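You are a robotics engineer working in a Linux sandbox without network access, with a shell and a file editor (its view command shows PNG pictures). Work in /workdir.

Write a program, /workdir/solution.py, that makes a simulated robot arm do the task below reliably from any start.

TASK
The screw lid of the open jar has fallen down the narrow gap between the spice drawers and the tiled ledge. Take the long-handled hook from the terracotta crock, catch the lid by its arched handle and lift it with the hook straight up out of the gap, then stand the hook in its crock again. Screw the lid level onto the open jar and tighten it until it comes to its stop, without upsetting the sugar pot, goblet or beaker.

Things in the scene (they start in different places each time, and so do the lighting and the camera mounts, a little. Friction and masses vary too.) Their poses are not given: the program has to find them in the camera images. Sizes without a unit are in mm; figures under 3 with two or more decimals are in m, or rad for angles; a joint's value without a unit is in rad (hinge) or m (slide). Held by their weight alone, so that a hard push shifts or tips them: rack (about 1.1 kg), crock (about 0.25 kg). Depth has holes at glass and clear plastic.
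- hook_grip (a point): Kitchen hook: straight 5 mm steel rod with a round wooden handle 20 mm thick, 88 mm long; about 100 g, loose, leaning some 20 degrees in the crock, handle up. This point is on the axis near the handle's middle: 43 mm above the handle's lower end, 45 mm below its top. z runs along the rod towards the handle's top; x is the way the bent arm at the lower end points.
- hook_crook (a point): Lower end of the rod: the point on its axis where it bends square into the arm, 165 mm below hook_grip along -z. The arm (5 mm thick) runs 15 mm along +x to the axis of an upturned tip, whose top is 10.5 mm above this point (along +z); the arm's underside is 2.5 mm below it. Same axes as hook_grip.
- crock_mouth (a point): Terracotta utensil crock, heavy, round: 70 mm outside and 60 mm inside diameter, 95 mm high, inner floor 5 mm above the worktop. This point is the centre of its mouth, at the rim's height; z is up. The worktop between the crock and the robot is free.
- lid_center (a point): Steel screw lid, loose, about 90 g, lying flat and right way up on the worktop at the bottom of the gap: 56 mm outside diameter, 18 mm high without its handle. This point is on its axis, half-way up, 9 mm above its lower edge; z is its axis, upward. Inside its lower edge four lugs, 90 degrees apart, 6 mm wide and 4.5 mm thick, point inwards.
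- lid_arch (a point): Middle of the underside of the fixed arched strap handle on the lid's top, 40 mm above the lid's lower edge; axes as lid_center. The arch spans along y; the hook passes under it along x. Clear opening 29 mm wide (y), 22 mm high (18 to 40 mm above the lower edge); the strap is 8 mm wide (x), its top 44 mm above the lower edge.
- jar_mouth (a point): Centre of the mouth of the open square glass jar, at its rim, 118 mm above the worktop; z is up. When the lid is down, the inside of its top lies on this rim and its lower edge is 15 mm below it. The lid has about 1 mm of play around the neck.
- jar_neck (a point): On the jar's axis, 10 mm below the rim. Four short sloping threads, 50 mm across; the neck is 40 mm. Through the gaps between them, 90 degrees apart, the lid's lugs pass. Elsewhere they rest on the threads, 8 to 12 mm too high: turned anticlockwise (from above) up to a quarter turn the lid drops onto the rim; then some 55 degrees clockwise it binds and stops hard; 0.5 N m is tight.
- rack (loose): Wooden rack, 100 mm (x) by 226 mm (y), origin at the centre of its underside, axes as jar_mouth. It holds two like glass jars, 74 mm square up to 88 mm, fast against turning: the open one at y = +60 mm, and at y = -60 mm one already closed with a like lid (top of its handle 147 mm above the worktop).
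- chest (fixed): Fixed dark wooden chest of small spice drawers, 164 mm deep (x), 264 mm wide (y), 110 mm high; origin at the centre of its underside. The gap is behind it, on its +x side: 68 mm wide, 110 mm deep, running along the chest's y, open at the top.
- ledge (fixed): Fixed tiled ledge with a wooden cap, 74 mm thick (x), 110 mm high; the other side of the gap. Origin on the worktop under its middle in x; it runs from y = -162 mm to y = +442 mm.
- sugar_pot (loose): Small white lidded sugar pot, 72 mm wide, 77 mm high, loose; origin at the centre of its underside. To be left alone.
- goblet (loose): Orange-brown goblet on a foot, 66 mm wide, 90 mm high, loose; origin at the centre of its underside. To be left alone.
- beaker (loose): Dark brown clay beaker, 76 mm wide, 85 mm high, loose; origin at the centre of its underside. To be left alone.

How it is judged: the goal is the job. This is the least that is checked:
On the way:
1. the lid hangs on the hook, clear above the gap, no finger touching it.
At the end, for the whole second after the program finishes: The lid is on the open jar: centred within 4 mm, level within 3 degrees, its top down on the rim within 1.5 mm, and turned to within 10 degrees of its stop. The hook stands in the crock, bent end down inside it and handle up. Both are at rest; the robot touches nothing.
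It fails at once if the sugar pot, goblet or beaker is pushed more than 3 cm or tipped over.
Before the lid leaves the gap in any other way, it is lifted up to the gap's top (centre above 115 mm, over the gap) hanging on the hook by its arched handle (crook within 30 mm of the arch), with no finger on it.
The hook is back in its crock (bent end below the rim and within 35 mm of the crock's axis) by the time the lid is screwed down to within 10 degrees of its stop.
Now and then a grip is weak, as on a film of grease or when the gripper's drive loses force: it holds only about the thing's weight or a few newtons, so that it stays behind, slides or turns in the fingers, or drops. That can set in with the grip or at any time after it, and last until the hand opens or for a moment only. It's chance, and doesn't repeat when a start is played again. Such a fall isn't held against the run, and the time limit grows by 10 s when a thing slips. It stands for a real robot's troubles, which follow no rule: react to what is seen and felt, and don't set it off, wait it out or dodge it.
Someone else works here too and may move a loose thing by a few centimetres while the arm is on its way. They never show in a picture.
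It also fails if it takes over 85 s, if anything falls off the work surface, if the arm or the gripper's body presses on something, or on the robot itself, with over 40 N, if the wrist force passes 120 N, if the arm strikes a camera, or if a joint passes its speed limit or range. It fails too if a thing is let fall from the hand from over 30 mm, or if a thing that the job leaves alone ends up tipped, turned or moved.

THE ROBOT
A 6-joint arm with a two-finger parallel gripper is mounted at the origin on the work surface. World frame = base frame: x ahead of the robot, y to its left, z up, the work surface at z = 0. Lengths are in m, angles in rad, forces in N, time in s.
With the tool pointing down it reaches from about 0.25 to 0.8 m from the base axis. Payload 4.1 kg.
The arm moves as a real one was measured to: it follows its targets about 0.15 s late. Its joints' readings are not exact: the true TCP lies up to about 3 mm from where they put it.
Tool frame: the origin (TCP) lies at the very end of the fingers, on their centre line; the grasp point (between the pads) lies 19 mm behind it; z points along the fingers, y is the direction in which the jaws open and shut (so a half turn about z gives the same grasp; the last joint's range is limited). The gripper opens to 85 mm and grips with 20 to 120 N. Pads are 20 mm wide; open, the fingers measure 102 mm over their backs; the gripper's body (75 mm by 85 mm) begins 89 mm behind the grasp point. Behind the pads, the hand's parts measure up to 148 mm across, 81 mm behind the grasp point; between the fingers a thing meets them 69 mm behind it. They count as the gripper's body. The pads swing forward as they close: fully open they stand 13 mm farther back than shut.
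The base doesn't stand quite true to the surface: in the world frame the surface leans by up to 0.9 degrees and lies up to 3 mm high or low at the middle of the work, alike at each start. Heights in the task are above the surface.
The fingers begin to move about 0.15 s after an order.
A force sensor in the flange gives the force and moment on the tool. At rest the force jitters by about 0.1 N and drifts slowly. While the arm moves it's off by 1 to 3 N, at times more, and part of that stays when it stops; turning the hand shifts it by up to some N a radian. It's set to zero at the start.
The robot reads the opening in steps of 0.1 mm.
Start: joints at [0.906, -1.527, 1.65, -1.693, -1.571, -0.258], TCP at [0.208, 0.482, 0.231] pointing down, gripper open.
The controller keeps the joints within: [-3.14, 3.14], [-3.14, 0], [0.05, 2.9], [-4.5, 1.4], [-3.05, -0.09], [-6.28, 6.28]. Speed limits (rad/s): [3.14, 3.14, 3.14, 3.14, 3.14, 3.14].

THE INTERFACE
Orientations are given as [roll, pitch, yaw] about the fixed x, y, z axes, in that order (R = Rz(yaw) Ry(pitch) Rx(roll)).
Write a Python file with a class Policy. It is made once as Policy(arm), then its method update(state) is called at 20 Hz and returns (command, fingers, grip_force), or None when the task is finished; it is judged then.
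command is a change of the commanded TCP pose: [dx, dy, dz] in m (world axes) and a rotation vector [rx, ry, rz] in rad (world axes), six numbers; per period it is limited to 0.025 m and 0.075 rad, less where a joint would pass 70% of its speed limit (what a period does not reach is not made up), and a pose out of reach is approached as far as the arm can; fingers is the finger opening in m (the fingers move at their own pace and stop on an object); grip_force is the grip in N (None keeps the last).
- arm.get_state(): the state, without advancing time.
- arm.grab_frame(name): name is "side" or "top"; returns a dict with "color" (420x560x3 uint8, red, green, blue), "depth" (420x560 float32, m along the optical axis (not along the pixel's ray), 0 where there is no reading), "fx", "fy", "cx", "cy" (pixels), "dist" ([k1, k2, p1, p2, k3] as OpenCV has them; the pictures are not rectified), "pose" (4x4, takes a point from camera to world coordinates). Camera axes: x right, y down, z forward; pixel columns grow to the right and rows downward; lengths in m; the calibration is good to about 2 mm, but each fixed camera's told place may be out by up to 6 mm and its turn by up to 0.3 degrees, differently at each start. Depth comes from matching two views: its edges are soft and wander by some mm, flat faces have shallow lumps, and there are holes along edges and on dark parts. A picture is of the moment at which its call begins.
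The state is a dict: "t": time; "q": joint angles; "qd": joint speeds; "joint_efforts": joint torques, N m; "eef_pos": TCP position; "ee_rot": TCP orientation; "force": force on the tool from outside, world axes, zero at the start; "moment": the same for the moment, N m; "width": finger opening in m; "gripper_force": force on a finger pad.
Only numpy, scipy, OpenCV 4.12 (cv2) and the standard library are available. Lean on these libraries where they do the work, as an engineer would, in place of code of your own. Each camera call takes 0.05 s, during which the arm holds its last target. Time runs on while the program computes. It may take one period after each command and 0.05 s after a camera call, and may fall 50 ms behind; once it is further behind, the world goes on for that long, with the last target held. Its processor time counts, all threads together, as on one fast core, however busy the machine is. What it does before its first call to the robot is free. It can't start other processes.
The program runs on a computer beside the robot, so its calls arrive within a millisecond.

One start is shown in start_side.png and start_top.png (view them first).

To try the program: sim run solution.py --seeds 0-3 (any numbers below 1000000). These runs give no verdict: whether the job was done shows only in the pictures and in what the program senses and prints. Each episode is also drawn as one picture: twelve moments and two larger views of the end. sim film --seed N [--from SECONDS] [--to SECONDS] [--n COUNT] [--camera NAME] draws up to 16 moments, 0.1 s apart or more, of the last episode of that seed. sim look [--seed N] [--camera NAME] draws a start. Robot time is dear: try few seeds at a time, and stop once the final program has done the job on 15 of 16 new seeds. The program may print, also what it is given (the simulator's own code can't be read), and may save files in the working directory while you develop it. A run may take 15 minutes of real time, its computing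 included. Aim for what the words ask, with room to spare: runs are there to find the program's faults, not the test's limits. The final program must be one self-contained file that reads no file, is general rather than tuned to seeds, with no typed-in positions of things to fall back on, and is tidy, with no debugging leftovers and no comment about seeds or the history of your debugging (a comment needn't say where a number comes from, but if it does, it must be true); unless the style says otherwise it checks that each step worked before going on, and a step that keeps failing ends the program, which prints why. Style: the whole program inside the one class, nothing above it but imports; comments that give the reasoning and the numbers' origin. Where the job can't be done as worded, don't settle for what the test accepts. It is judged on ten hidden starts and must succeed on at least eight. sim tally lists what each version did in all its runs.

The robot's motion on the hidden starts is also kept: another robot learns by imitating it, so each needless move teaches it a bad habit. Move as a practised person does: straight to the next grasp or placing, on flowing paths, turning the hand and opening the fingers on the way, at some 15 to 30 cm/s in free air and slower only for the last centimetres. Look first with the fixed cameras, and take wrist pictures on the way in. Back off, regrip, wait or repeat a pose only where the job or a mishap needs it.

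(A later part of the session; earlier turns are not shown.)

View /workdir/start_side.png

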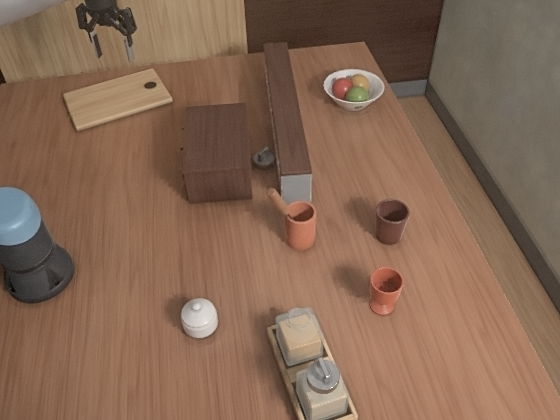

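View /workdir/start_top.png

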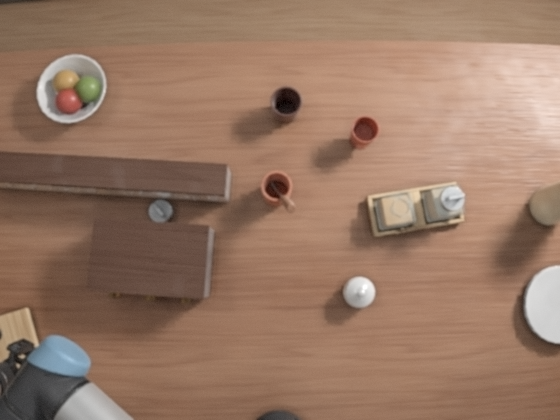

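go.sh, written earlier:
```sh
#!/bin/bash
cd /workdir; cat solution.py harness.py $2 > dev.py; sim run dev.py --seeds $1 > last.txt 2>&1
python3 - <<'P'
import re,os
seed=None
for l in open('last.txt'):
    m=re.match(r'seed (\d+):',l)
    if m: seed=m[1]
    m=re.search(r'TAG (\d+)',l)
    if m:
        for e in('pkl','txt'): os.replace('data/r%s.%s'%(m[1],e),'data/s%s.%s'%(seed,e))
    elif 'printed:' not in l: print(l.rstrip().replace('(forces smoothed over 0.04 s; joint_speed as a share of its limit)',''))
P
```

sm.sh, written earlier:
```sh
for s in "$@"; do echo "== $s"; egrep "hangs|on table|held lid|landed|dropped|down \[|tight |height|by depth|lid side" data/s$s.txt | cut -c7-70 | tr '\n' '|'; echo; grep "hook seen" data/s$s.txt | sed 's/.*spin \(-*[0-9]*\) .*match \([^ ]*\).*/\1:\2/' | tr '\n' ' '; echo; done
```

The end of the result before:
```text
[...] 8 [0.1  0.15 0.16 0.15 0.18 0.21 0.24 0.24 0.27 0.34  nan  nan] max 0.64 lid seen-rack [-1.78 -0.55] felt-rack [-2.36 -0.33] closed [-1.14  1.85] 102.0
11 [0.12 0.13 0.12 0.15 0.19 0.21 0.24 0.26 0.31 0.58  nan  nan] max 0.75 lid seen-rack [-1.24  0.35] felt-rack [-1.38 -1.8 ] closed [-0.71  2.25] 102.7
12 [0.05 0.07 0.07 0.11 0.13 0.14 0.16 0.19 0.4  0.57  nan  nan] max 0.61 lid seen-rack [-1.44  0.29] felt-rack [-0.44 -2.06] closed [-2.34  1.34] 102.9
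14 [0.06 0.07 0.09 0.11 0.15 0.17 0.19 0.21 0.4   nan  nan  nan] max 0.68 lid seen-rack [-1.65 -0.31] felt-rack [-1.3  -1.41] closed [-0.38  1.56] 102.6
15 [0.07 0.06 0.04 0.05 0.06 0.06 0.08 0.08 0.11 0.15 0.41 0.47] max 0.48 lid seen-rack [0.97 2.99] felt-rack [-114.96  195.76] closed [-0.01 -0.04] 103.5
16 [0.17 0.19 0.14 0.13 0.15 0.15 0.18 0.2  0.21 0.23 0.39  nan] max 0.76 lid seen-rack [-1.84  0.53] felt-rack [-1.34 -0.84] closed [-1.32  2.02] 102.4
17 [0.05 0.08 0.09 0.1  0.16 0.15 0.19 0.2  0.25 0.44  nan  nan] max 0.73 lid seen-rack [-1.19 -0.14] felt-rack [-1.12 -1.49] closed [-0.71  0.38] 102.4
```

```bash
cd /workdir; cp solution.py v2.py; python3 - <<'E'
from ed import *
rep("from types import SimpleNamespace\n","from collections import Counter, deque\nfrom types import SimpleNamespace\n")
rep("    SEARCH = 10\n","    GRIP = 40.0\n    SEARCH = 10\n")
rep("""        self.opening, self.grip = 0.085, 40.0
        self.watch = None
        self.lid_out = False
        self.gap_tries = self.jar_tries = 0
""","""        self.opening, self.grip = 0.085, self.GRIP
        self.recent = deque(maxlen=8)
        self.watch = None
        self.lid_out = False
""")
rep("""        trouble = self.grip_trouble()
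""","""        self.recent.append((self.grip, self.force[2]))
        trouble = self.grip_trouble()
""")
sub('do_job','''
    def do_job(self):
        self.survey()
        step, failures = self.reach_hook, Counter()
        while step:
            try:
                self.note("STEP", step.__name__)
                step = yield from step()
            except self.Mishap as mishap:
                failures[step.__name__] += 1
                if failures[step.__name__] > 3:
                    raise RuntimeError(f"{step.__name__} keeps failing: {mishap}")
                print(f"{self.t:.1f} s: {mishap}")
                self.halt()
                if self.watch and not self.holding():
                    step, self.watch = self.watch.if_lost, None
                else:
                    step = self.remedy
                    if self.watch:
                        self.watch.trusted = False
''')
sub('grip_trouble','''
    def grip_trouble(self):
        watch = self.watch
        if not watch:
            return None
        if not self.holding():
            return f"the {watch.name} has left the hand"
        if not watch.trusted:
            return None
        if self.squeeze < 0.8 * min(grip for grip, _ in self.recent):
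            return f"the grip on the {watch.name} has gone weak"
        if watch.name == "hook" and self.width < watch.width - 0.0006:
            return "the hook is sliding out of the fingers"
        if watch.name == "hook" and self.upthrust() > 10:
            return "the hook has struck something"

    def upthrust(self):
        return self.force[2] - min(force for _, force in self.recent)
''')
sub('grasp','''
    def grasp(self, name, size, if_lost):
        self.watch, self.opening, self.grip = None, 0.0, self.GRIP
        end = self.t + 0.9
        while self.squeeze < 0.85 * self.grip and self.t < end:
            yield
        yield
        self.note("closed", self.width, self.squeeze)
        if abs(self.width - size) > 0.006:
            self.remedy = if_lost
            raise self.Mishap(f"the fingers did not close on the {name}")
        self.recent.clear()
        self.watch = SimpleNamespace(name=name, width=self.width, if_lost=if_lost, trusted=True)

    def loosen(self):
        self.watch, self.opening = None, self.width + 0.006
        yield from self.wait(0.2)
        self.opening, self.grip = 0.0, self.GRIP
        yield from self.wait(0.15)
''')
sub('draw_hook','''
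    def draw_hook(self):
        self.remedy, self.start = self.let_hook_settle, self.goal
        yield from self.grasp("hook", 0.019, self.look_for_hook)
        self.anchor_hook(self.crook, self.axis, -self.axis * [1, 1, 0])
        self.go(self.p + self.crock + 0.125 * self.UP - self.crook, None, 0.9)
        yield from self.until(left=0.35)
        self.carry(self.crock + 0.165 * self.UP, self.arm_heading(), time=0.7)
        yield from self.until(left=0.3)
        self.check_hook(self.look("side"))
        return self.enter_gap

    def anchor_hook(self, crook, axis, arm):
        back = self.R.inv()
        x, _, z = self.R.as_matrix().T
        crook = back.apply(crook - self.p) * [1, 0, 1]
        self.held = SimpleNamespace(base=crook, crook=crook, axis=back.apply(axis), zero=back.apply(arm), spin=0.0,
                                    swing=np.array([1, 0, -x[2] / z[2]]), shift=np.zeros(3), sightings=[])
''')
rep("seen.R.apply([0, 0, self.HOLD])","seen.R.apply(held.base)")
rep("held.crook = np.array([0, 0, self.HOLD]) + swing","held.crook = held.base + swing")
rep("""        self.remedy = self.put_hook_back
        for left in (0.7""","""        self.remedy, self.lifts = self.put_hook_back, 0
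        for left in (0.7""")
rep("self.gap_tries += 1","self.lifts += 1")
sub('return_hook','''
    def return_hook(self):
        self.remedy = self.put_hook_back
        outward = self.heading(self.crock)
        way = outward + np.clip(self.wrap(self.arm_heading() - outward), -1.4, 1.4)
        self.carry(self.crock - 0.007 * self.ray(way) + 0.135 * self.UP, way)
        yield from self.until(left=0.3)
        view = self.look("side")
        self.crock = self.find_crock(view, self.crock)
        self.check_hook(view)
        self.carry(self.crock - 0.007 * self.ray(way) + 0.125 * self.UP, way, time=0.35)
        yield from self.until(left=0.2)
        self.carry(self.crock - 0.003 * self.ray(way) + 0.06 * self.UP, way, 0.15, time=0.6)
        yield from self.until(left=0.3)
        self.remedy = self.feel_into_crock
        self.carry(self.crock + 0.007 * self.ray(way) + 0.011 * self.UP, way, self.LEAN, time=0.8)
        yield from self.until()
        return self.leave_hook
''')
rep("    GRIP = 40.0\n","    GRIP = 40.0\n    LEAN = 0.36\n")
sub('let_hook_settle','''
    def let_hook_settle(self):
        yield from self.feel_towards(self.start)
        self.note("settle", self.squeeze, self.p - self.start.p)
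        if np.linalg.norm(self.p - self.start.p) < 0.002:
            yield from self.loosen()
        else:
            yield from self.release(0.055)
        self.go(self.start.p, self.start.R, 0.1)
        yield from self.until()
        return self.draw_hook
''')
sub('rest_and_regrip','''
    def rest_and_regrip(self, place):
        rest = place + (self.LID_TOP + self.ROD) * self.UP
        firm = self.upthrust() > 10
        yield from self.feel_towards(SimpleNamespace(p=self.goal.p + rest - self.crook_at(self.goal), R=self.goal.R))
        arm, _, axis = (self.R * self.hook_axes()).as_matrix().T
        self.note("rest", self.crook_at(self) - rest, firm)
        self.anchor_hook(rest, axis, arm)
        if not firm:
            yield from self.loosen()
        yield from self.grasp("hook", 0.019, self.look_for_hook)
        self.carry(place + self.THREAD_HEIGHT * self.UP, self.arm_heading(), time=0.3)
        yield from self.until()
''')
sub('regrip_in_gap','''
    def regrip_in_gap(self):
        if self.lifts == 0 and self.upthrust() > 10 and self.crook_at(self)[2] > 0.035:
            return self.put_hook_back
        yield from self.rest_and_regrip(self.crook_at(self.goal) * [1, 1, 0])
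        return self.lift_lid if self.lifts < 2 else self.unhook
''')
sub('regrip_on_worktop','''
    def regrip_on_worktop(self):
        way = self.arm_heading()
        spot = self.spot - self.SLOT * self.ray(way)
        if np.linalg.norm((self.crook_at(self.goal) - spot)[:2]) > 0.02:
            self.carry(self.crook_at(self.goal) * [1, 1, 0] + 0.22 * self.UP, way)
            yield from self.until(left=0.25)
            self.carry(spot + 0.22 * self.UP, way)
            yield from self.until(left=0.3)
        if self.crook_at(self.goal)[2] > 0.1:
            self.carry(spot + 0.09 * self.UP, way)
            yield from self.until()
        self.lid = self.spot
        yield from self.rest_and_regrip(spot)
        return self.unhook
''')
sub('put_hook_back','''
    def put_hook_back(self):
        clear = 0.345 * self.UP
        self.go(self.goal.p * [1, 1, 0] + clear)
        yield from self.until(left=0.25)
        sight = self.heading(self.cameras["side"].pose[:3, 3] - self.crock)
        self.go(self.crock + clear, self.pointing_down(sight + np.pi / 2))
        yield from self.until()
        yield from self.wait(0.15)
        view = self.look("side")
        self.find_hook_in_hand(view)
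        self.crock = self.find_crock(view, self.crock)
        outward = self.heading(self.crock)
        way = outward + np.clip(self.wrap(self.arm_heading() - outward), -1.4, 1.4)
        self.carry(self.crock - 0.005 * self.ray(way) + 0.125 * self.UP, way)
        yield from self.until(left=0.1)
        self.carry(self.crock + 0.04 * self.UP, way, 0.2, time=0.8)
        yield from self.until()
        return self.feel_into_crock

    def feel_into_crock(self):
        way = self.arm_heading()
        yield from self.feel_towards(self.carrying(self.crock + 0.006 * self.ray(way) + 0.008 * self.UP, way, self.LEAN))
        return self.leave_hook
''')
sub('look_for_hook','''
    def look_for_hook(self):
        self.remedy = self.look_for_hook
        yield from self.release(0.06)
        if self.goal.p[2] < 0.22:
            self.go(self.goal.p + self.goal.R.apply([0, 0, -0.08]))
            yield from self.until()
        yield from self.wait(0.3)
        view = self.look("side")
        if not self.hook_in_crock(view):
            yield from self.stand_clear()
            view = self.look("side")
        top = self.look("top")
        self.crock = self.find_crock(view, self.crock)
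        if not self.hook_in_crock(view):
            self.find_fallen_hook([top, view])
            return self.rescue_hook
        if self.lid_out:
            return self.take_lid
        self.lid, self.lid_yaw = self.find_lid(top, self.lid, 0.1, in_gap=True) or (self.lid, self.lid_yaw)
        self.fit_hook([view])
        return self.reach_hook

    def stand_clear(self):
        self.go(np.r_[self.goal.p[:2], max(self.goal.p[2], self.home.p[2])])
        yield from self.until(left=0.25)
        self.go(self.home.p, self.pointing_down(self.heading(self.home.R.apply([1, 0, 0]))))
        yield from self.until()

    def rescue_hook(self):
        self.opening = 0.045
        tcp, R = self.hook_grasp(self.tilt)
        back = R.apply([0, 0, -1])
        self.go(tcp + 0.05 * back + max(0.05, 0.22 - tcp[2]) * self.UP, R)
        yield from self.until(left=0.2)
        self.go(tcp + 0.075 * back)
        yield from self.until(left=0.2)
        self.go(tcp + 0.012 * back)
        yield from self.until()
        yield from self.feel_towards(SimpleNamespace(p=tcp, R=R))
        yield from self.grasp("hook", 0.018, self.look_for_hook)
        self.watch.trusted = False
        self.anchor_hook(self.crook, self.axis, np.cross(np.cross(self.axis, self.UP), self.axis))
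        self.go(self.goal.p * [1, 1, 0] + 0.3 * self.UP, None, 1.2)
        yield from self.until(left=0.2)
        way = self.nearest(self.heading(self.crock) + np.pi / 2, self.heading(self.axis) + np.pi)
        self.carry(self.crock + 0.16 * self.UP, way, self.LEAN)
        yield from self.until(left=0.1)
        self.carry(self.crock + 0.003 * self.ray(way) + 0.04 * self.UP, way, self.LEAN, time=1.0)
        yield from self.until()
        return self.feel_into_crock
''')
sub('hook_grasp','''
    def hook_grasp(self, tilt=None):
        lean = self.heading(self.axis)
        back = self.axis if tilt is None else np.sin(tilt) * self.ray(lean) + np.cos(tilt) * self.UP
        jaw = self.ray(self.nearest(lean + np.pi / 2, self.heading(self.goal.R.apply([0, 1, 0]))))
        return self.crook + self.HOLD * self.axis, Rot.from_matrix(np.c_[np.cross(jaw, -back), jaw, -back])
''')
sub('carry','''
    def carrying(self, crook, heading, lean=0.0):
        R = Rot.from_euler("yz", [-lean, heading]) * self.hook_axes().inv()
        return SimpleNamespace(p=crook - R.apply(self.held.crook), R=R)

    def carry(self, crook, heading, lean=0.0, time=None):
        pose = self.carrying(crook, heading, lean)
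        self.go(pose.p, pose.R, time)
''')
sub('feel_towards','''
    def feel_towards(self, pose):
        free = self.force[2] - self.upthrust()
        self.go(pose.p, pose.R, 0.1 + np.linalg.norm(pose.p - self.goal.p) / 0.03)
        end = self.t + self.moves[-1].time + 0.2
        while self.t < end:
            if self.force[2] - free > 5:
                self.go_back = None
                self.halt()
                self.goal.p = self.goal.p + 0.0005 * self.UP
                return (yield from self.wait(0.2))
            free += 0.1 * (self.force[2] - free)
            yield
''')
rep("                self.go_back = None\n","")
sub('handle_points','''
    def handle_points(self, view, solid=True):
        points = self.points(view, self.crock, 0.11, solid)
        local = view.R.inv().apply(points - view.p)
        hand = (local[:, 2] < 0.008) & (np.hypot(local[:, 0], local[:, 1]) < 0.085)
        return points[(points[:, 2] > 0.125) & (points[:, 2] < 0.215) & ~hand]
''')
sub('hook_in_crock','''
    def hook_in_crock(self, view):
        self.note("handle points", len(self.handle_points(view, solid=False)))
        return len(self.handle_points(view, solid=False)) > 30

    def newcomers(self, view):
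        return cv2.blur((self.cloud(view)[..., 2] > self.cloud(view.camera.backdrop)[..., 2] + 0.009).astype(np.float32), (3, 3)) > 0.7

    def find_fallen_hook(self, views):
        top = views[0]
        xyz = self.cloud(top)
        wood = self.newcomers(top) & (self.warmth(top.color) > 0.1) & (xyz[..., 2] > 0.008) & (xyz[..., 2] < 0.225)
        for thing, radius in ((self.crock, 0.04), (self.rack, 0.07)):
            wood &= np.hypot(xyz[..., 0] - thing[0], xyz[..., 1] - thing[1]) > radius
        for blob in self.blobs(top, wood):
            middle = blob.mean(axis=0)
            spread, axes = np.linalg.eigh(np.cov(blob.T))
            self.note("blob", len(blob), middle, np.sqrt(spread))
            if 0.018 < np.sqrt(spread[2]) < 0.04 and np.sqrt(spread[1]) < 0.01:
                break
        else:
            raise RuntimeError("the hook has fallen and is not to be seen")
        axis = axes[:, 2] * np.sign(axes[2, 2])
        if axis[2] < 0.35:
            ends = middle + np.multiply.outer(np.outer([1, -1], np.linspace(0.06, 0.14, 30)), axis)
            rod = self.sample(self.warmth(top.camera.backdrop.color) - self.warmth(top.color), self.project(top, ends))
            self.note("rod", rod.mean(axis=1))
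            axis = self.unit(axis * [1, 1, 0]) * np.sign(rod[1].mean() - rod[0].mean())
            in_gap = abs((middle - self.gap_middle) @ self.gap_across) < 0.034 and abs((middle - self.gap_middle) @ self.gap_along) < 0.15
            if in_gap and middle[2] < 0.08:
                raise RuntimeError("the hook has fallen flat into the gap, where the fingers cannot reach")
            middle[2] = 0.01 + self.WALL * (middle[2] > 0.08)
        else:
            middle -= 0.005 * self.UP
        self.axis, self.crook = axis, middle - 0.166 * axis

        things = np.vstack([self.points(view, middle, 0.35)[::3] for view in views])
        things = things[np.linalg.norm(np.cross(things - middle, axis), axis=1) > 0.02]
        for self.tilt in np.minimum(np.arccos(axis[2]), [0.75, 0.55, 0.35]):
            tcp, R = self.hook_grasp(self.tilt)
            x, y, z = abs(R.inv().apply(things[things[:, 2] > tcp[2] + 0.01] - tcp) - [0, 0, -0.15]).T
            struck = (z < 0.15) & (x < np.interp(z, [0.05, 0.07], [0.045, 0.022])) & (y < np.interp(z, [0.11, 0.15], [0.07, 0.035]))
            self.note("fallen", middle, axis, self.tilt, struck.sum())
            if struck.sum() < 5:
                return
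        raise RuntimeError("the hook has fallen where the hand has no room to take it")
''')
sub('points','''
    def points(self, view, near, radius, solid=True):
        xyz = self.cloud(view)
        close = (xyz[..., 0] - near[0]) ** 2 + (xyz[..., 1] - near[1]) ** 2 < radius ** 2
        return xyz[close & view.solid if solid else close].astype(float)
''')
rep("        self.backdrop = side\n","        top.camera.backdrop, side.camera.backdrop = top, side\n")
rep("self.sample(self.backdrop.color, uv)","self.sample(view.camera.backdrop.color, uv)")
rep("view.depth < self.backdrop.depth","view.depth < view.camera.backdrop.depth")
rep("""    # ------------------------------------------------------------------ the jars
""","""    def find_hook_in_hand(self, view):
        pads = np.array([0, 0, -0.019])
        corner = self.project(view, view.p) - [70, 0]
        patch = self.novelty(view, corner + np.dstack(np.meshgrid(np.arange(0, 140, 0.5), np.arange(0, 110, 0.5))))
        turns, offsets = (grid.ravel() for grid in np.meshgrid(np.arange(-0.6, 0.6, 0.01), np.arange(-0.008, 0.0081, 0.004)))
        downs = np.c_[np.sin(turns), 0 * turns, np.cos(turns)]
        lengths = np.arange(0.05, 0.26, 0.002)
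        rods = pads + offsets[:, None, None] * [1, 0, 0] + lengths[:, None] * downs[:, None]
        seen = self.sample(patch, 2 * (self.project(view, view.p + rods @ view.R.as_matrix().T) - corner))
        score = np.cumsum(seen - 0.35, axis=1) * ((lengths > 0.135) & (lengths < 0.225))
        line, end = np.unravel_index(score.argmax(), score.shape)
        self.note("in hand", turns[line], offsets[line], lengths[end], score.max() / end)
        if score.max() < 0.1 * end:
            raise RuntimeError("the hook is in the fingers, but is not to be seen")
        self.held.axis, self.held.crook = -downs[line], rods[line, end] - 0.005 * downs[line]

    # ------------------------------------------------------------------ the jars
""")

sub('take_lid','''
    def take_lid(self):
        self.remedy, self.opening = self.look_for_lid, 0.078
        R = self.pointing_down(self.facing_camera() + self.lid_turn)
        self.go(self.lid + 0.2 * self.UP, R)
        yield from self.until(left=0.45)
        self.go(self.lid + 0.035 * self.UP, R, 1.0)
        yield from self.until(left=0.5)
        view = self.look("side")
        if not self.hook_in_crock(view):
            self.remedy = self.look_for_hook
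            raise self.Mishap("the hook is not standing in the crock")
        seen = self.find_lid(view, self.lid, 0.07)
        if not seen:
            raise self.Mishap("the lid is not where it was put")
        self.note("lid on table", seen[0] - self.lid)
        moved, self.lid = np.linalg.norm(seen[0] - self.lid), seen[0]
        if moved > 0.015:
            self.go(self.lid + 0.06 * self.UP, R, 0.5)
            yield from self.until(left=0.1)
        self.go(self.lid, R, 0.85)
        yield from self.until()
        return self.raise_lid

    def facing_camera(self):
        return self.heading(self.cameras["side"].pose[:3, 3] - self.rack)
''')
rep("        self.lid_out = False\n","        self.lid_out, self.lid_turn = False, 0.0\n")
sub('move_lid','''
    def move_lid(self, to, time=None, R=None):
        R = self.goal.R if R is None else R
        self.go(to - R.apply(self.lid_in_hand), R, time)
''')
sub('grasp_lid','''
    def grasp_lid(self, if_lost):
        self.zero = self.force, self.moment
        yield from self.grasp("lid", 0.053, if_lost)
        self.lid_in_hand = self.R.inv().apply(self.lid - self.goal.p - self.push() / 16000 * self.UP) * [1, 0, 1]
        self.note("push", self.push())
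''')
sub('carry_lid','''
    def raise_lid(self):
        self.remedy = self.put_lid_back
        yield from self.grasp_lid(self.look_for_lid)
        self.move_lid(self.lid + 0.145 * self.UP, 0.9)
        yield from self.until(left=0.5)
        return self.centre_lid
''')
sub('centre_lid','''
    def centre_lid(self):
        self.remedy = self.put_lid_back
        self.move_lid(self.rack + 0.145 * self.UP, R=self.pointing_down(self.facing_camera()))
        yield from self.until(left=0.35)
        before = self.look("side")
        self.fit_rack(before)
        self.note("rack", self.rack, self.rack_yaw)
        self.move_lid(self.rack + 0.125 * self.UP, 0.55)
        yield from self.until()
        self.remedy, self.wound = self.regrip_on_jar, 0.0
        yield from self.wait(0.1)
        view = self.look("side")
        if self.rack_moved(before, view):
            self.remedy = self.back_off_jar
            raise self.Mishap("the rack has been moved")
        error = self.fit_lid_outline(view, self.lid_at(view), jaw=view.R.apply([0, 1, 0])) - self.lid_at(view)
        self.note("held lid", error)
        if np.linalg.norm(error) > 0.008:
            self.remedy = self.put_lid_back
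            raise self.Mishap("the lid has shifted in the fingers")
        self.recalibrate(error)
        self.zero = self.force, self.moment
        return self.seat_lid

    def seat_lid(self):
        self.remedy = self.regrip_on_jar
        for offset in ([0, 0, 0], [0, -1, 0], [0, 1, 0], [1, 0, 0], [-1, 0, 0]):
            self.move_lid(self.rack + 0.002 * np.array(offset) + (self.JAR_RIM + 0.003) * self.UP, 0.3)
            yield from self.until()
            yield from self.press()
            self.note("landed", self.lid_at(self) - self.rack)
            if self.lid_at(self)[2] < self.JAR_RIM - 0.0015:
                return self.find_thread
            self.move_lid(self.lid_at(self) + 0.003 * self.UP, 0.35, Rot.from_euler("z", 0.2) * self.goal.R)
            yield from self.until(left=0.1)
        self.remedy = self.back_off_jar
        raise self.Mishap("the lid does not go over the jar's neck")
''')
sub('find_thread','''
    def find_thread(self):
        self.remedy, turned = self.regrip_on_jar, 0.0
        while self.lid_at(self)[2] > self.LID_DOWN + 0.004:
            if turned > 2.0:
                raise self.Mishap("the lid does not drop onto the rim")
            if self.push() < 1.5:
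                self.comply(6.0, climb=-0.0008)
            else:
                self.comply(6.0, 0.03, 0.00012)
                turned, self.wound = turned + 0.03, 0.0
            yield
        self.note("dropped", turned, self.lid_at(self) - self.rack)
        yield from self.press()
        self.note("down", self.lid_at(self) - self.rack)
        return self.tighten
''')
sub('tighten','''
    def tighten(self):
        self.remedy, self.grip = self.regrip_on_jar, 80.0
        turned = beyond = 0.0
        while self.torque() < 0.5 and beyond < 0.07:
            if turned > 1.4:
                raise self.Mishap("the lid does not come to its stop")
            rate = min(0.01 + 0.3 * turned, np.interp(self.wound, [0.5, 0.75], [0.04, 0.012]))
            if self.torque() > 0.36:
                rate = 0.007
                beyond += rate
            self.comply(45.0, -rate)
            turned, self.wound = turned + rate, self.wound + rate
            yield
        self.note("tight", turned, beyond, self.torque(), self.lid_at(self) - self.rack)
        self.goal.R = self.R
        for _ in range(5):
            self.comply(0.0)
            yield
        if self.wound < 0.55:
            self.remedy = self.unjam_lid
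            raise self.Mishap("the lid binds too early")
        return self.leave_jar

    def torque(self):
        return (self.moment - self.zero[1])[2]
''')
sub('leave_jar','''
    def leave_jar(self):
        yield from self.release(0.08)
        self.go(self.goal.p + 0.085 * self.UP, None, 0.7)
        yield from self.until()
        height = self.lid_height(self.look("side"))
        self.note("final height", height)
        if height > self.LID_DOWN + 0.0045:
            raise self.Mishap("the lid is not down on the rim")
        yield from self.wait(0.1)
''')
sub('lid_height','''
    def lid_height(self, view):
        top = self.points(view, self.rack, 0.026)[:, 2]
        top = top[(top > 0.11) & (top < 0.15)]
        return np.percentile(top, 35) - self.LID_TOP if len(top) > 100 else np.inf
''')
sub('put_lid_back','''
    def put_lid_back(self):
        if np.linalg.norm((self.lid_at(self.goal) - self.lid)[:2]) > 0.01:
            self.move_lid(self.lid + max(0.02, self.lid_at(self.goal)[2]) * self.UP)
            yield from self.until(left=0.3)
        if self.lid_at(self.goal)[2] > 0.018:
            self.move_lid(self.lid + 0.018 * self.UP)
            yield from self.until()
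        yield from self.feel_towards(SimpleNamespace(p=self.lid, R=self.goal.R))
        yield from self.release(0.078)
        self.go(self.lid, None, 0.3)
        yield from self.until()
        return self.raise_lid
''')
sub('look_for_lid','''
    def look_for_lid(self):
        self.remedy = self.look_for_lid
        yield from self.release(0.078)
        self.go(self.goal.p + 0.06 * self.UP)
        yield from self.until()
        view = self.look("side")
        if self.lid_height(view) < self.JAR_RIM + 0.005:
            return self.regrip_on_jar
        seen = self.find_lid(view, self.goal.p, 0.15)
        if not seen:
            yield from self.stand_clear()
            view = self.look("top")
            seen = self.find_lid(view, self.spot, 0.45)
        if not seen:
            raise RuntimeError("the lid has fallen and does not lie the right way up anywhere on the worktop")
        self.lid = seen[0]
        things = self.points(self.cameras["top"].backdrop, self.lid, 0.09)
        things = things[things[:, 2] > 0.012] - self.lid
        for self.lid_turn in np.radians([0, 30, -30, 60, -60, 90]):
            x, y, _ = abs(self.pointing_down(self.facing_camera() + self.lid_turn).inv().apply(things)).T
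            if np.sum((x < 0.022) & (y < np.interp(things[:, 2], [0.03, 0.06], [0.055, 0.078]))) < 5:
                return self.take_lid
        raise RuntimeError("the lid has fallen where the hand has no room to take it")
''')
sub('regrip_on_jar','''
    def regrip_on_jar(self):
        if self.watch and self.lid_at(self)[2] > self.JAR_RIM:
            self.move_lid(self.rack + self.JAR_RIM * self.UP)
            yield from self.until()
        self.remedy = self.look_for_lid
        yield from self.release(0.078)
        self.go(self.rack + 0.11 * self.UP, self.pointing_down(self.facing_camera()))
        yield from self.until()
        view = self.look("side")
        height = self.lid_height(view)
        self.note("on jar", height)
        if height > self.JAR_RIM + 0.005:
            raise self.Mishap("the lid is not on the jar")
        height = self.LID_DOWN if height < self.LID_DOWN + 0.004 else min(height, self.JAR_RIM)
        self.lid = self.rack + height * self.UP
        self.go(self.lid, None, 0.3)
        yield from self.until()
        yield from self.wait(0.1)
        self.remedy = self.regrip_on_jar
        yield from self.grasp_lid(self.look_for_lid)
        if height > self.JAR_RIM - 0.003:
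            self.move_lid(self.lid + 0.01 * self.UP)
            return self.back_off_jar
        yield from self.press()
        return self.find_thread

    def unjam_lid(self):
        self.watch.trusted = True
        while self.wound > 0:
            self.comply(6.0, 0.03)
            self.wound -= 0.03
            yield
        return self.find_thread
''')
rep("""        if in_gap:
            mask &= abs((xyz - self.gap_middle) @ self.gap_across) < 0.024
""","""        mask &= abs((xyz - self.gap_middle) @ self.gap_across) < 0.024 if in_gap else self.newcomers(view)
""")
rep("if k not in ('arm', 'job', 'watch')","if k not in ('arm', 'job', 'watch', 'hit')",'harness.py')
E
cat > inj.py <<'E'

# fault injection: open the fingers for a while at a moment of a step
import json
PLAN = json.load(open('/workdir/inj.json'))
Rec = Policy
class Policy(Rec):
    began = None; done = False
    def note(self, *a):
        super().note(*a)
        if a[0] == 'STEP' and a[1] == PLAN['step'] and self.began is None: self.began = self.t
    def grip_trouble(self):
        r = super().grip_trouble()
        if PLAN.get('fake') and self.began is not None and not self.done and self.t >= self.began + PLAN['after']:
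            self.done = True; return 'INJECTED alarm'
        return r
    def update(self, state):
        out = super().update(state)
        if out and self.began is not None and PLAN.get('open') and 0 <= state['t'] - self.began - PLAN['after'] < PLAN['for'] - 1e-6:
            out = (out[0], PLAN['open'], out[2])
        return out
E
cat > inj.sh <<'E'
echo "$2" > inj.json; ./go.sh $1 inj.py | grep -v drawn; egrep "STEP|rest|in hand|on jar|fallen|blob|rod |settle|final|tight |landed" data/s$1.txt | sed 's/STEP //' | cut -c1-120 | tr '\n' '|'; echo; cp $(ls -t pics/film_*_$1.png | head -1) f.png
E
bash inj.sh 10 '{"step":"find_thread","after":0.3,"fake":1}'; bash inj.sh 4 '{"step":"enter_gap","after":0.8,"fake":1}'; bash inj.sh 15 '{"step":"lift_lid","after":1.1,"fake":1}'
```

```text
seed 10: ran (28.75 s)
  peaks : {'wrist_N': 44.92, 'joint_speed': 0.54}
    22.4 s: INJECTED alarm
1 run
 0.10 reach_hook| 3.95 draw_hook| 5.40 enter_gap| 8.00 lift_lid| 9.90 set_lid_down|12.60 unhook|13.40 return_hook|15.55 leave_hook|16.25 take_lid|18.40 raise_lid|19.20 centre_lid|21.00 seat_lid|22.10 landed [ 0.0001 -0.0003  0.1151]|22.10 find_thread|22.45 regrip_on_jar|23.15 on jar 0.1016|24.10 find_thread|24.25 tighten|26.10 tight 0.8787 0.0140 0.5028 [ 0.0031 -0.002   0.1032]|26.35 leave_jar|27.35 final height 0.1033|
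seed 4: ran (37.4 s)
  peaks : {'wrist_N': 45.46, 'joint_speed': 0.5}
    6.1 s: INJECTED alarm
1 run
 0.10 reach_hook| 3.80 draw_hook| 5.25 enter_gap| 6.10 put_hook_back| 7.05 in hand 0.0500 0.0000 0.1720 0.5275| 8.15 feel_into_crock| 9.90 leave_hook|10.60 look_for_hook|11.25 reach_hook|12.15 draw_hook|13.60 enter_gap|15.95 lift_lid|17.85 set_lid_down|20.25 unhook|21.05 return_hook|23.20 leave_hook|23.90 take_lid|26.60 raise_lid|27.40 centre_lid|29.10 seat_lid|30.50 landed [-0.0012 -0.002   0.1101]|30.50 find_thread|33.05 tighten|34.75 tight 0.8427 0.0140 0.5297 [-0.0009 -0.0019  0.1017]|35.00 leave_jar|36.00 final height 0.1037|
seed 15: ran (31.31 s, 0.06 s of it while the program computed)
  peaks : {'wrist_N': 46.89, 'joint_speed': 0.34}
    9.7 s: INJECTED alarm
1 run
 0.10 reach_hook| 4.21 draw_hook| 5.66 enter_gap| 8.61 lift_lid| 9.71 regrip_in_gap|10.81 rest [0.0002 0.0001 0.002 ] False|11.61 lift_lid|13.51 set_lid_down|16.51 unhook|17.31 return_hook|19.41 leave_hook|20.11 take_lid|21.96 raise_lid|22.76 centre_lid|24.26 seat_lid|25.51 landed [-0.     -0.0005  0.1143]|25.51 find_thread|26.56 tighten|28.66 tight 0.9237 0.0350 0.5085 [-0.001  -0.001   0.1038]|28.91 leave_jar|29.91 final height 0.1022|
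```

```bash
cd /workdir && wc -l solution.py && sed -n 1,420p solution.py
```

```bash
cd /workdir && sed -n 421,800p solution.py
```

```bash
cd /workdir && sed -n 801,1250p solution.py
```

```bash
cd /workdir && cat go.sh harness.py inj.sh sm.sh ed.py; ls; sim tally
```

```text
1216 solution.py
from collections import Counter, deque
from types import SimpleNamespace

import cv2
import numpy as np
from scipy.optimize import least_squares
from scipy.spatial.distance import cdist
from scipy.spatial.transform import Rotation as Rot


class Policy:
    UP = np.array([0.0, 0.0, 1.0])
    PERIOD = 0.05
    SPEED, TURN_RATE = 0.30, 1.3

    CROCK_RIM, CROCK_FLOOR = 0.095, 0.005
    ROD = 0.0025
    HOLD = 0.138
    LID_RADIUS, LID_TOP = 0.028, 0.018
    WALL = 0.110
    JAR_RIM, LID_DOWN = 0.118, 0.103
    THREAD_HEIGHT = 0.025
    SLOT = 0.0075
    GRIP = 40.0
    LEAN = 0.36
    SEARCH = 10
    SPINS = np.radians(np.arange(-180, 180, 10))

    class Mishap(Exception):
        pass

    def __init__(self, arm):
        self.arm = arm
        self.job = self.do_job()
        self.cameras = {}
        self.frame_R, self.frame_p = Rot.identity(), np.zeros(3)
        self.moves = []
        self.opening, self.grip = 0.085, self.GRIP
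        self.recent = deque(maxlen=8)
        self.watch = None
        self.lid_out, self.lid_turn = False, 0.0

    def update(self, state):
        self.sense(state)
        self.recent.append((self.grip, self.force[2]))
        trouble = self.grip_trouble()
        try:
            self.job.throw(self.Mishap(trouble)) if trouble else next(self.job)
        except StopIteration:
            return None
        except RuntimeError as why:
            print("Stopped:", why)
            return None
        return self.command(), self.opening, self.grip

    def note(self, *a):
        pass

    def do_job(self):
        self.survey()
        step, failures = self.reach_hook, Counter()
        while step:
            try:
                self.note("STEP", step.__name__)
                step = yield from step()
            except self.Mishap as mishap:
                failures[step.__name__] += 1
                if failures[step.__name__] > 3:
                    raise RuntimeError(f"{step.__name__} keeps failing: {mishap}")
                print(f"{self.t:.1f} s: {mishap}")
                self.halt()
                if self.watch and not self.holding():
                    step, self.watch = self.watch.if_lost, None
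                else:
                    step = self.remedy
                    if self.watch:
                        self.watch.trusted = False

    def holding(self):
        return self.width > self.watch.width - 0.007

    def grip_trouble(self):
        watch = self.watch
        if not watch:
            return None
        if not self.holding():
            return f"the {watch.name} has left the hand"
        if not watch.trusted:
            return None
        if self.squeeze < 0.8 * min(grip for grip, _ in self.recent):
            return f"the grip on the {watch.name} has gone weak"
        if watch.name == "hook" and self.width < watch.width - 0.0006:
            return "the hook is sliding out of the fingers"
        if watch.name == "hook" and self.upthrust() > 10:
            return "the hook has struck something"

    def upthrust(self):
        return self.force[2] - min(force for _, force in self.recent)

    def grasp(self, name, size, if_lost):
        self.watch, self.opening, self.grip = None, 0.0, self.GRIP
        end = self.t + 0.9
        while self.squeeze < 0.85 * self.grip and self.t < end:
            yield
        yield
        self.note("closed", self.width, self.squeeze)
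        if abs(self.width - size) > 0.006:
            self.remedy = if_lost
            raise self.Mishap(f"the fingers did not close on the {name}")
        self.recent.clear()
        self.watch = SimpleNamespace(name=name, width=self.width, if_lost=if_lost, trusted=True)

    def loosen(self):
        self.watch, self.opening = None, self.width + 0.006
        yield from self.wait(0.2)
        self.opening, self.grip = 0.0, self.GRIP
        yield from self.wait(0.15)

    def release(self, opening):
        self.watch, self.opening = None, opening
        yield from self.wait(0.3)

    # ------------------------------------------------------------------ the hook and the gap

    def reach_hook(self):
        self.remedy = self.look_for_hook
        self.opening = 0.055
        tcp, R = self.hook_grasp()
        self.go(tcp + 0.11 * self.axis, R)
        yield from self.until(left=0.55)
        view = self.look("side")
        crock = self.find_crock(view, self.crock)
        self.note("crock moved", crock - self.crock)
        if np.linalg.norm(crock - self.crock) > 0.006:
            self.crock = crock
            self.fit_hook([view])
            tcp, R = self.hook_grasp()
            self.go(tcp + 0.11 * self.axis, R, 0.6)
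        yield from self.until(left=0.4)
        self.go(tcp, R, 0.9)
        yield from self.until()
        return self.draw_hook

    def hook_grasp(self, tilt=None):
        lean = self.heading(self.axis)
        back = self.axis if tilt is None else np.sin(tilt) * self.ray(lean) + np.cos(tilt) * self.UP
        jaw = self.ray(self.nearest(lean + np.pi / 2, self.heading(self.goal.R.apply([0, 1, 0]))))
        return self.crook + self.HOLD * self.axis, Rot.from_matrix(np.c_[np.cross(jaw, -back), jaw, -back])

    def draw_hook(self):
        self.remedy, self.start = self.let_hook_settle, self.goal
        yield from self.grasp("hook", 0.019, self.look_for_hook)
        self.anchor_hook(self.crook, self.axis, -self.axis * [1, 1, 0])
        self.go(self.p + self.crock + 0.125 * self.UP - self.crook, None, 0.9)
        yield from self.until(left=0.35)
        self.carry(self.crock + 0.165 * self.UP, self.arm_heading(), time=0.7)
        yield from self.until(left=0.3)
        self.check_hook(self.look("side"))
        return self.enter_gap

    def anchor_hook(self, crook, axis, arm):
        back = self.R.inv()
        x, _, z = self.R.as_matrix().T
        crook = back.apply(crook - self.p) * [1, 0, 1]
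        self.held = SimpleNamespace(base=crook, crook=crook, axis=back.apply(axis), zero=back.apply(arm), spin=0.0,
                                    swing=np.array([1, 0, -x[2] / z[2]]), shift=np.zeros(3), sightings=[])

    def check_hook(self, view):
        if self.sight_hook(view) < 0.5:
            raise self.Mishap("the hook is not where the hand took it")

    def enter_gap(self):
        self.remedy, self.lifts = self.put_hook_back, 0
        for left in (0.7, 0.35, 0.05):
            way = self.nearest(self.lid_yaw, self.arm_heading())
            self.carry(self.in_gap(self.lid - 0.025 * self.ray(way), 0.012) + 0.145 * self.UP, way, time=0.3 if left < 0.7 else None)
            yield from self.until(left=left)
            view = self.look("side")
            self.check_hook(view)
        seen = self.find_lid(view, self.lid, 0.08, in_gap=True)
        self.note("lid side", seen and seen[0] - self.lid)
        if seen and np.linalg.norm(seen[0] - self.lid) > 0.012:
            self.lid, self.lid_yaw = seen
            return self.enter_gap
        self.remedy = self.regrip_in_gap
        start = self.lid - (0.025 + 0.003 * abs(self.ray(way) @ self.gap_along)) * self.ray(way)
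        self.carry(start + 0.05 * self.UP, way, time=0.7)
        yield from self.until(left=0.35)
        self.carry(start + self.THREAD_HEIGHT * self.UP, way, time=0.65)
        yield from self.until()
        return self.lift_lid

    def in_gap(self, point, play):
        off = (point - self.gap_middle) @ self.gap_across
        return point - (off - np.clip(off, -play, play)) * self.gap_across

    def lift_lid(self):
        self.remedy = self.regrip_in_gap
        way = self.arm_heading()
        self.lifts += 1
        beyond = 0.002 + 0.0015 * abs(self.ray(way) @ self.gap_along)
        self.carry(self.lid - (0.0065 - beyond) * self.ray(way) + self.THREAD_HEIGHT * self.UP, way, time=0.6)
        yield from self.until()
        self.carry(self.crook_at(self.goal) + 0.045 * self.UP, way, time=0.8)
        yield from self.until(left=0.1)
        self.check_lid_hangs(self.look("side"), 0.01)
        self.carry(self.in_gap(self.lid, 0.0) - self.SLOT * self.ray(way) + 0.18 * self.UP, way, time=0.8)
        yield from self.until(left=0.2)
        self.check_lid_hangs(self.look("side"), 0.012)
        self.lid_out = True
        return self.set_lid_down

    def check_lid_hangs(self, view, slack):
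        crook = self.crook_at(view)
        middle = crook + self.SLOT * self.ray(self.arm_heading())
        xyz = self.cloud(view)
        steel = (np.hypot(xyz[..., 0] - middle[0], xyz[..., 1] - middle[1]) < 0.026) & (self.warmth(view.color) < 0.13)
        heights = xyz[steel & (xyz[..., 2] > 0.008) & (xyz[..., 2] < crook[2] + 0.01), 2]
        sag = crook[2] - 0.0195 - np.median(heights) if len(heights) > 40 else np.inf
        self.note("hangs", len(heights), sag, crook)
        if sag > slack:
            raise self.Mishap("the lid has not come up with the hook")

    def set_lid_down(self):
        self.remedy = self.regrip_on_worktop
        way = self.arm_heading()
        spot = self.spot - self.SLOT * self.ray(way)
        self.carry(spot + 0.175 * self.UP, way)
        yield from self.until(left=0.45)
        self.carry(spot + 0.055 * self.UP, way, time=0.8)
        yield from self.until(left=0.3)
        self.carry(spot + self.THREAD_HEIGHT * self.UP, way, time=0.75)
        yield from self.until()
        self.lid = self.spot
        return self.unhook

    def unhook(self):
        way = self.arm_heading()
        out = self.lid - (0.033 if self.lid_out else 0.0255) * self.ray(way)
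        self.carry(out + self.THREAD_HEIGHT * self.UP, way, time=0.5)
        yield from self.until(left=0.05)
        self.remedy = self.put_hook_back
        self.carry(out + 0.14 * self.UP, way, time=0.7)
        yield from self.until(left=0.35 if self.lid_out else 0.0)
        return self.return_hook

    def return_hook(self):
        self.remedy = self.put_hook_back
        outward = self.heading(self.crock)
        way = outward + np.clip(self.wrap(self.arm_heading() - outward), -1.4, 1.4)
        self.carry(self.crock - 0.007 * self.ray(way) + 0.135 * self.UP, way)
        yield from self.until(left=0.3)
        view = self.look("side")
        self.crock = self.find_crock(view, self.crock)
        self.check_hook(view)
        self.carry(self.crock - 0.007 * self.ray(way) + 0.125 * self.UP, way, time=0.35)
        yield from self.until(left=0.2)
        self.carry(self.crock - 0.003 * self.ray(way) + 0.06 * self.UP, way, 0.15, time=0.6)
        yield from self.until(left=0.3)
        self.remedy = self.feel_into_crock
        self.carry(self.crock + 0.007 * self.ray(way) + 0.011 * self.UP, way, self.LEAN, time=0.8)
        yield from self.until()
        return self.leave_hook

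    def leave_hook(self):
        self.remedy = self.look_for_hook
        yield from self.release(0.078)
        self.go(self.goal.p - self.goal.R.apply([0, 0, 0.10]), None, 0.6)
        yield from self.until(left=0.2)
        return self.take_lid if self.lid_out else self.look_for_hook

    # ------------------------------------------------------------------ remedies for the hook

    def let_hook_settle(self):
        yield from self.feel_towards(self.start)
        self.note("settle", self.squeeze, self.p - self.start.p)
        if np.linalg.norm(self.p - self.start.p) < 0.002:
            yield from self.loosen()
        else:
            yield from self.release(0.055)
        self.go(self.start.p, self.start.R, 0.1)
        yield from self.until()
        return self.draw_hook

    def rest_and_regrip(self, place):
        rest = place + (self.LID_TOP + self.ROD) * self.UP
        firm = self.upthrust() > 10
        yield from self.feel_towards(SimpleNamespace(p=self.goal.p + rest - self.crook_at(self.goal), R=self.goal.R))
        arm, _, axis = (self.R * self.hook_axes()).as_matrix().T
        self.note("rest", self.crook_at(self) - rest, firm)
        self.anchor_hook(rest, axis, arm)
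        if not firm:
            yield from self.loosen()
        yield from self.grasp("hook", 0.019, self.look_for_hook)
        self.carry(place + self.THREAD_HEIGHT * self.UP, self.arm_heading(), time=0.3)
        yield from self.until()

    def regrip_in_gap(self):
        if self.lifts == 0 and self.upthrust() > 10 and self.crook_at(self)[2] > 0.035:
            return self.put_hook_back
        yield from self.rest_and_regrip(self.crook_at(self.goal) * [1, 1, 0])
        return self.lift_lid if self.lifts < 2 else self.unhook

    def regrip_on_worktop(self):
        way = self.arm_heading()
        spot = self.spot - self.SLOT * self.ray(way)
        if np.linalg.norm((self.crook_at(self.goal) - spot)[:2]) > 0.02:
            self.carry(self.crook_at(self.goal) * [1, 1, 0] + 0.22 * self.UP, way)
            yield from self.until(left=0.25)
            self.carry(spot + 0.22 * self.UP, way)
            yield from self.until(left=0.3)
        if self.crook_at(self.goal)[2] > 0.1:
            self.carry(spot + 0.09 * self.UP, way)
            yield from self.until()
        self.lid = self.spot
        yield from self.rest_and_regrip(spot)
        return self.unhook

    def put_hook_back(self):
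        clear = 0.345 * self.UP
        self.go(self.goal.p * [1, 1, 0] + clear)
        yield from self.until(left=0.25)
        sight = self.heading(self.cameras["side"].pose[:3, 3] - self.crock)
        self.go(self.crock + clear, self.pointing_down(sight + np.pi / 2))
        yield from self.until()
        yield from self.wait(0.15)
        view = self.look("side")
        self.find_hook_in_hand(view)
        self.crock = self.find_crock(view, self.crock)
        outward = self.heading(self.crock)
        way = outward + np.clip(self.wrap(self.arm_heading() - outward), -1.4, 1.4)
        self.carry(self.crock - 0.005 * self.ray(way) + 0.125 * self.UP, way)
        yield from self.until(left=0.1)
        self.carry(self.crock + 0.04 * self.UP, way, 0.2, time=0.8)
        yield from self.until()
        return self.feel_into_crock

    def feel_into_crock(self):
        way = self.arm_heading()
        yield from self.feel_towards(self.carrying(self.crock + 0.006 * self.ray(way) + 0.008 * self.UP, way, self.LEAN))
        return self.leave_hook

    def look_for_hook(self):
        self.remedy = self.look_for_hook
        yield from self.release(0.06)
        if self.goal.p[2] < 0.22:
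            self.go(self.goal.p + self.goal.R.apply([0, 0, -0.08]))
            yield from self.until()
        yield from self.wait(0.3)
        view = self.look("side")
        if not self.hook_in_crock(view):
            yield from self.stand_clear()
            view = self.look("side")
        top = self.look("top")
        self.crock = self.find_crock(view, self.crock)
        if not self.hook_in_crock(view):
            self.find_fallen_hook([top, view])
            return self.rescue_hook
        if self.lid_out:
            return self.take_lid
        self.lid, self.lid_yaw = self.find_lid(top, self.lid, 0.1, in_gap=True) or (self.lid, self.lid_yaw)
        self.fit_hook([view])
        return self.reach_hook

    def stand_clear(self):
        self.go(np.r_[self.goal.p[:2], max(self.goal.p[2], self.home.p[2])])
        yield from self.until(left=0.25)
        self.go(self.home.p, self.pointing_down(self.heading(self.home.R.apply([1, 0, 0]))))
        yield from self.until()

    def rescue_hook(self):
        self.opening = 0.045
        tcp, R = self.hook_grasp(self.tilt)
        back = R.apply([0, 0, -1])
        self.go(tcp + 0.05 * back + max(0.05, 0.22 - tcp[2]) * self.UP, R)
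        yield from self.until(left=0.2)
        self.go(tcp + 0.075 * back)
        yield from self.until(left=0.2)
        self.go(tcp + 0.012 * back)
        yield from self.until()
        yield from self.feel_towards(SimpleNamespace(p=tcp, R=R))
        yield from self.grasp("hook", 0.018, self.look_for_hook)
        self.watch.trusted = False
        self.anchor_hook(self.crook, self.axis, np.cross(np.cross(self.axis, self.UP), self.axis))
        self.go(self.goal.p * [1, 1, 0] + 0.3 * self.UP, None, 1.2)
        yield from self.until(left=0.2)
        way = self.nearest(self.heading(self.crock) + np.pi / 2, self.heading(self.axis) + np.pi)
        self.carry(self.crock + 0.16 * self.UP, way, self.LEAN)
        yield from self.until(left=0.1)
        self.carry(self.crock + 0.003 * self.ray(way) + 0.04 * self.UP, way, self.LEAN, time=1.0)
        yield from self.until()
        return self.feel_into_crock

    # ------------------------------------------------------------------ the lid and the jar

    def take_lid(self):
        self.remedy, self.opening = self.look_for_lid, 0.078
        R = self.pointing_down(self.facing_camera() + self.lid_turn)
        self.go(self.lid + 0.2 * self.UP, R)
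        yield from self.until(left=0.45)
        self.go(self.lid + 0.035 * self.UP, R, 1.0)
        yield from self.until(left=0.5)
        view = self.look("side")
        if not self.hook_in_crock(view):
            self.remedy = self.look_for_hook
            raise self.Mishap("the hook is not standing in the crock")
        seen = self.find_lid(view, self.lid, 0.07)
        if not seen:
            raise self.Mishap("the lid is not where it was put")
        self.note("lid on table", seen[0] - self.lid)
        moved, self.lid = np.linalg.norm(seen[0] - self.lid), seen[0]
        if moved > 0.015:
            self.go(self.lid + 0.06 * self.UP, R, 0.5)
            yield from self.until(left=0.1)
        self.go(self.lid, R, 0.85)
        yield from self.until()
        return self.raise_lid

    def facing_camera(self):
        return self.heading(self.cameras["side"].pose[:3, 3] - self.rack)
```

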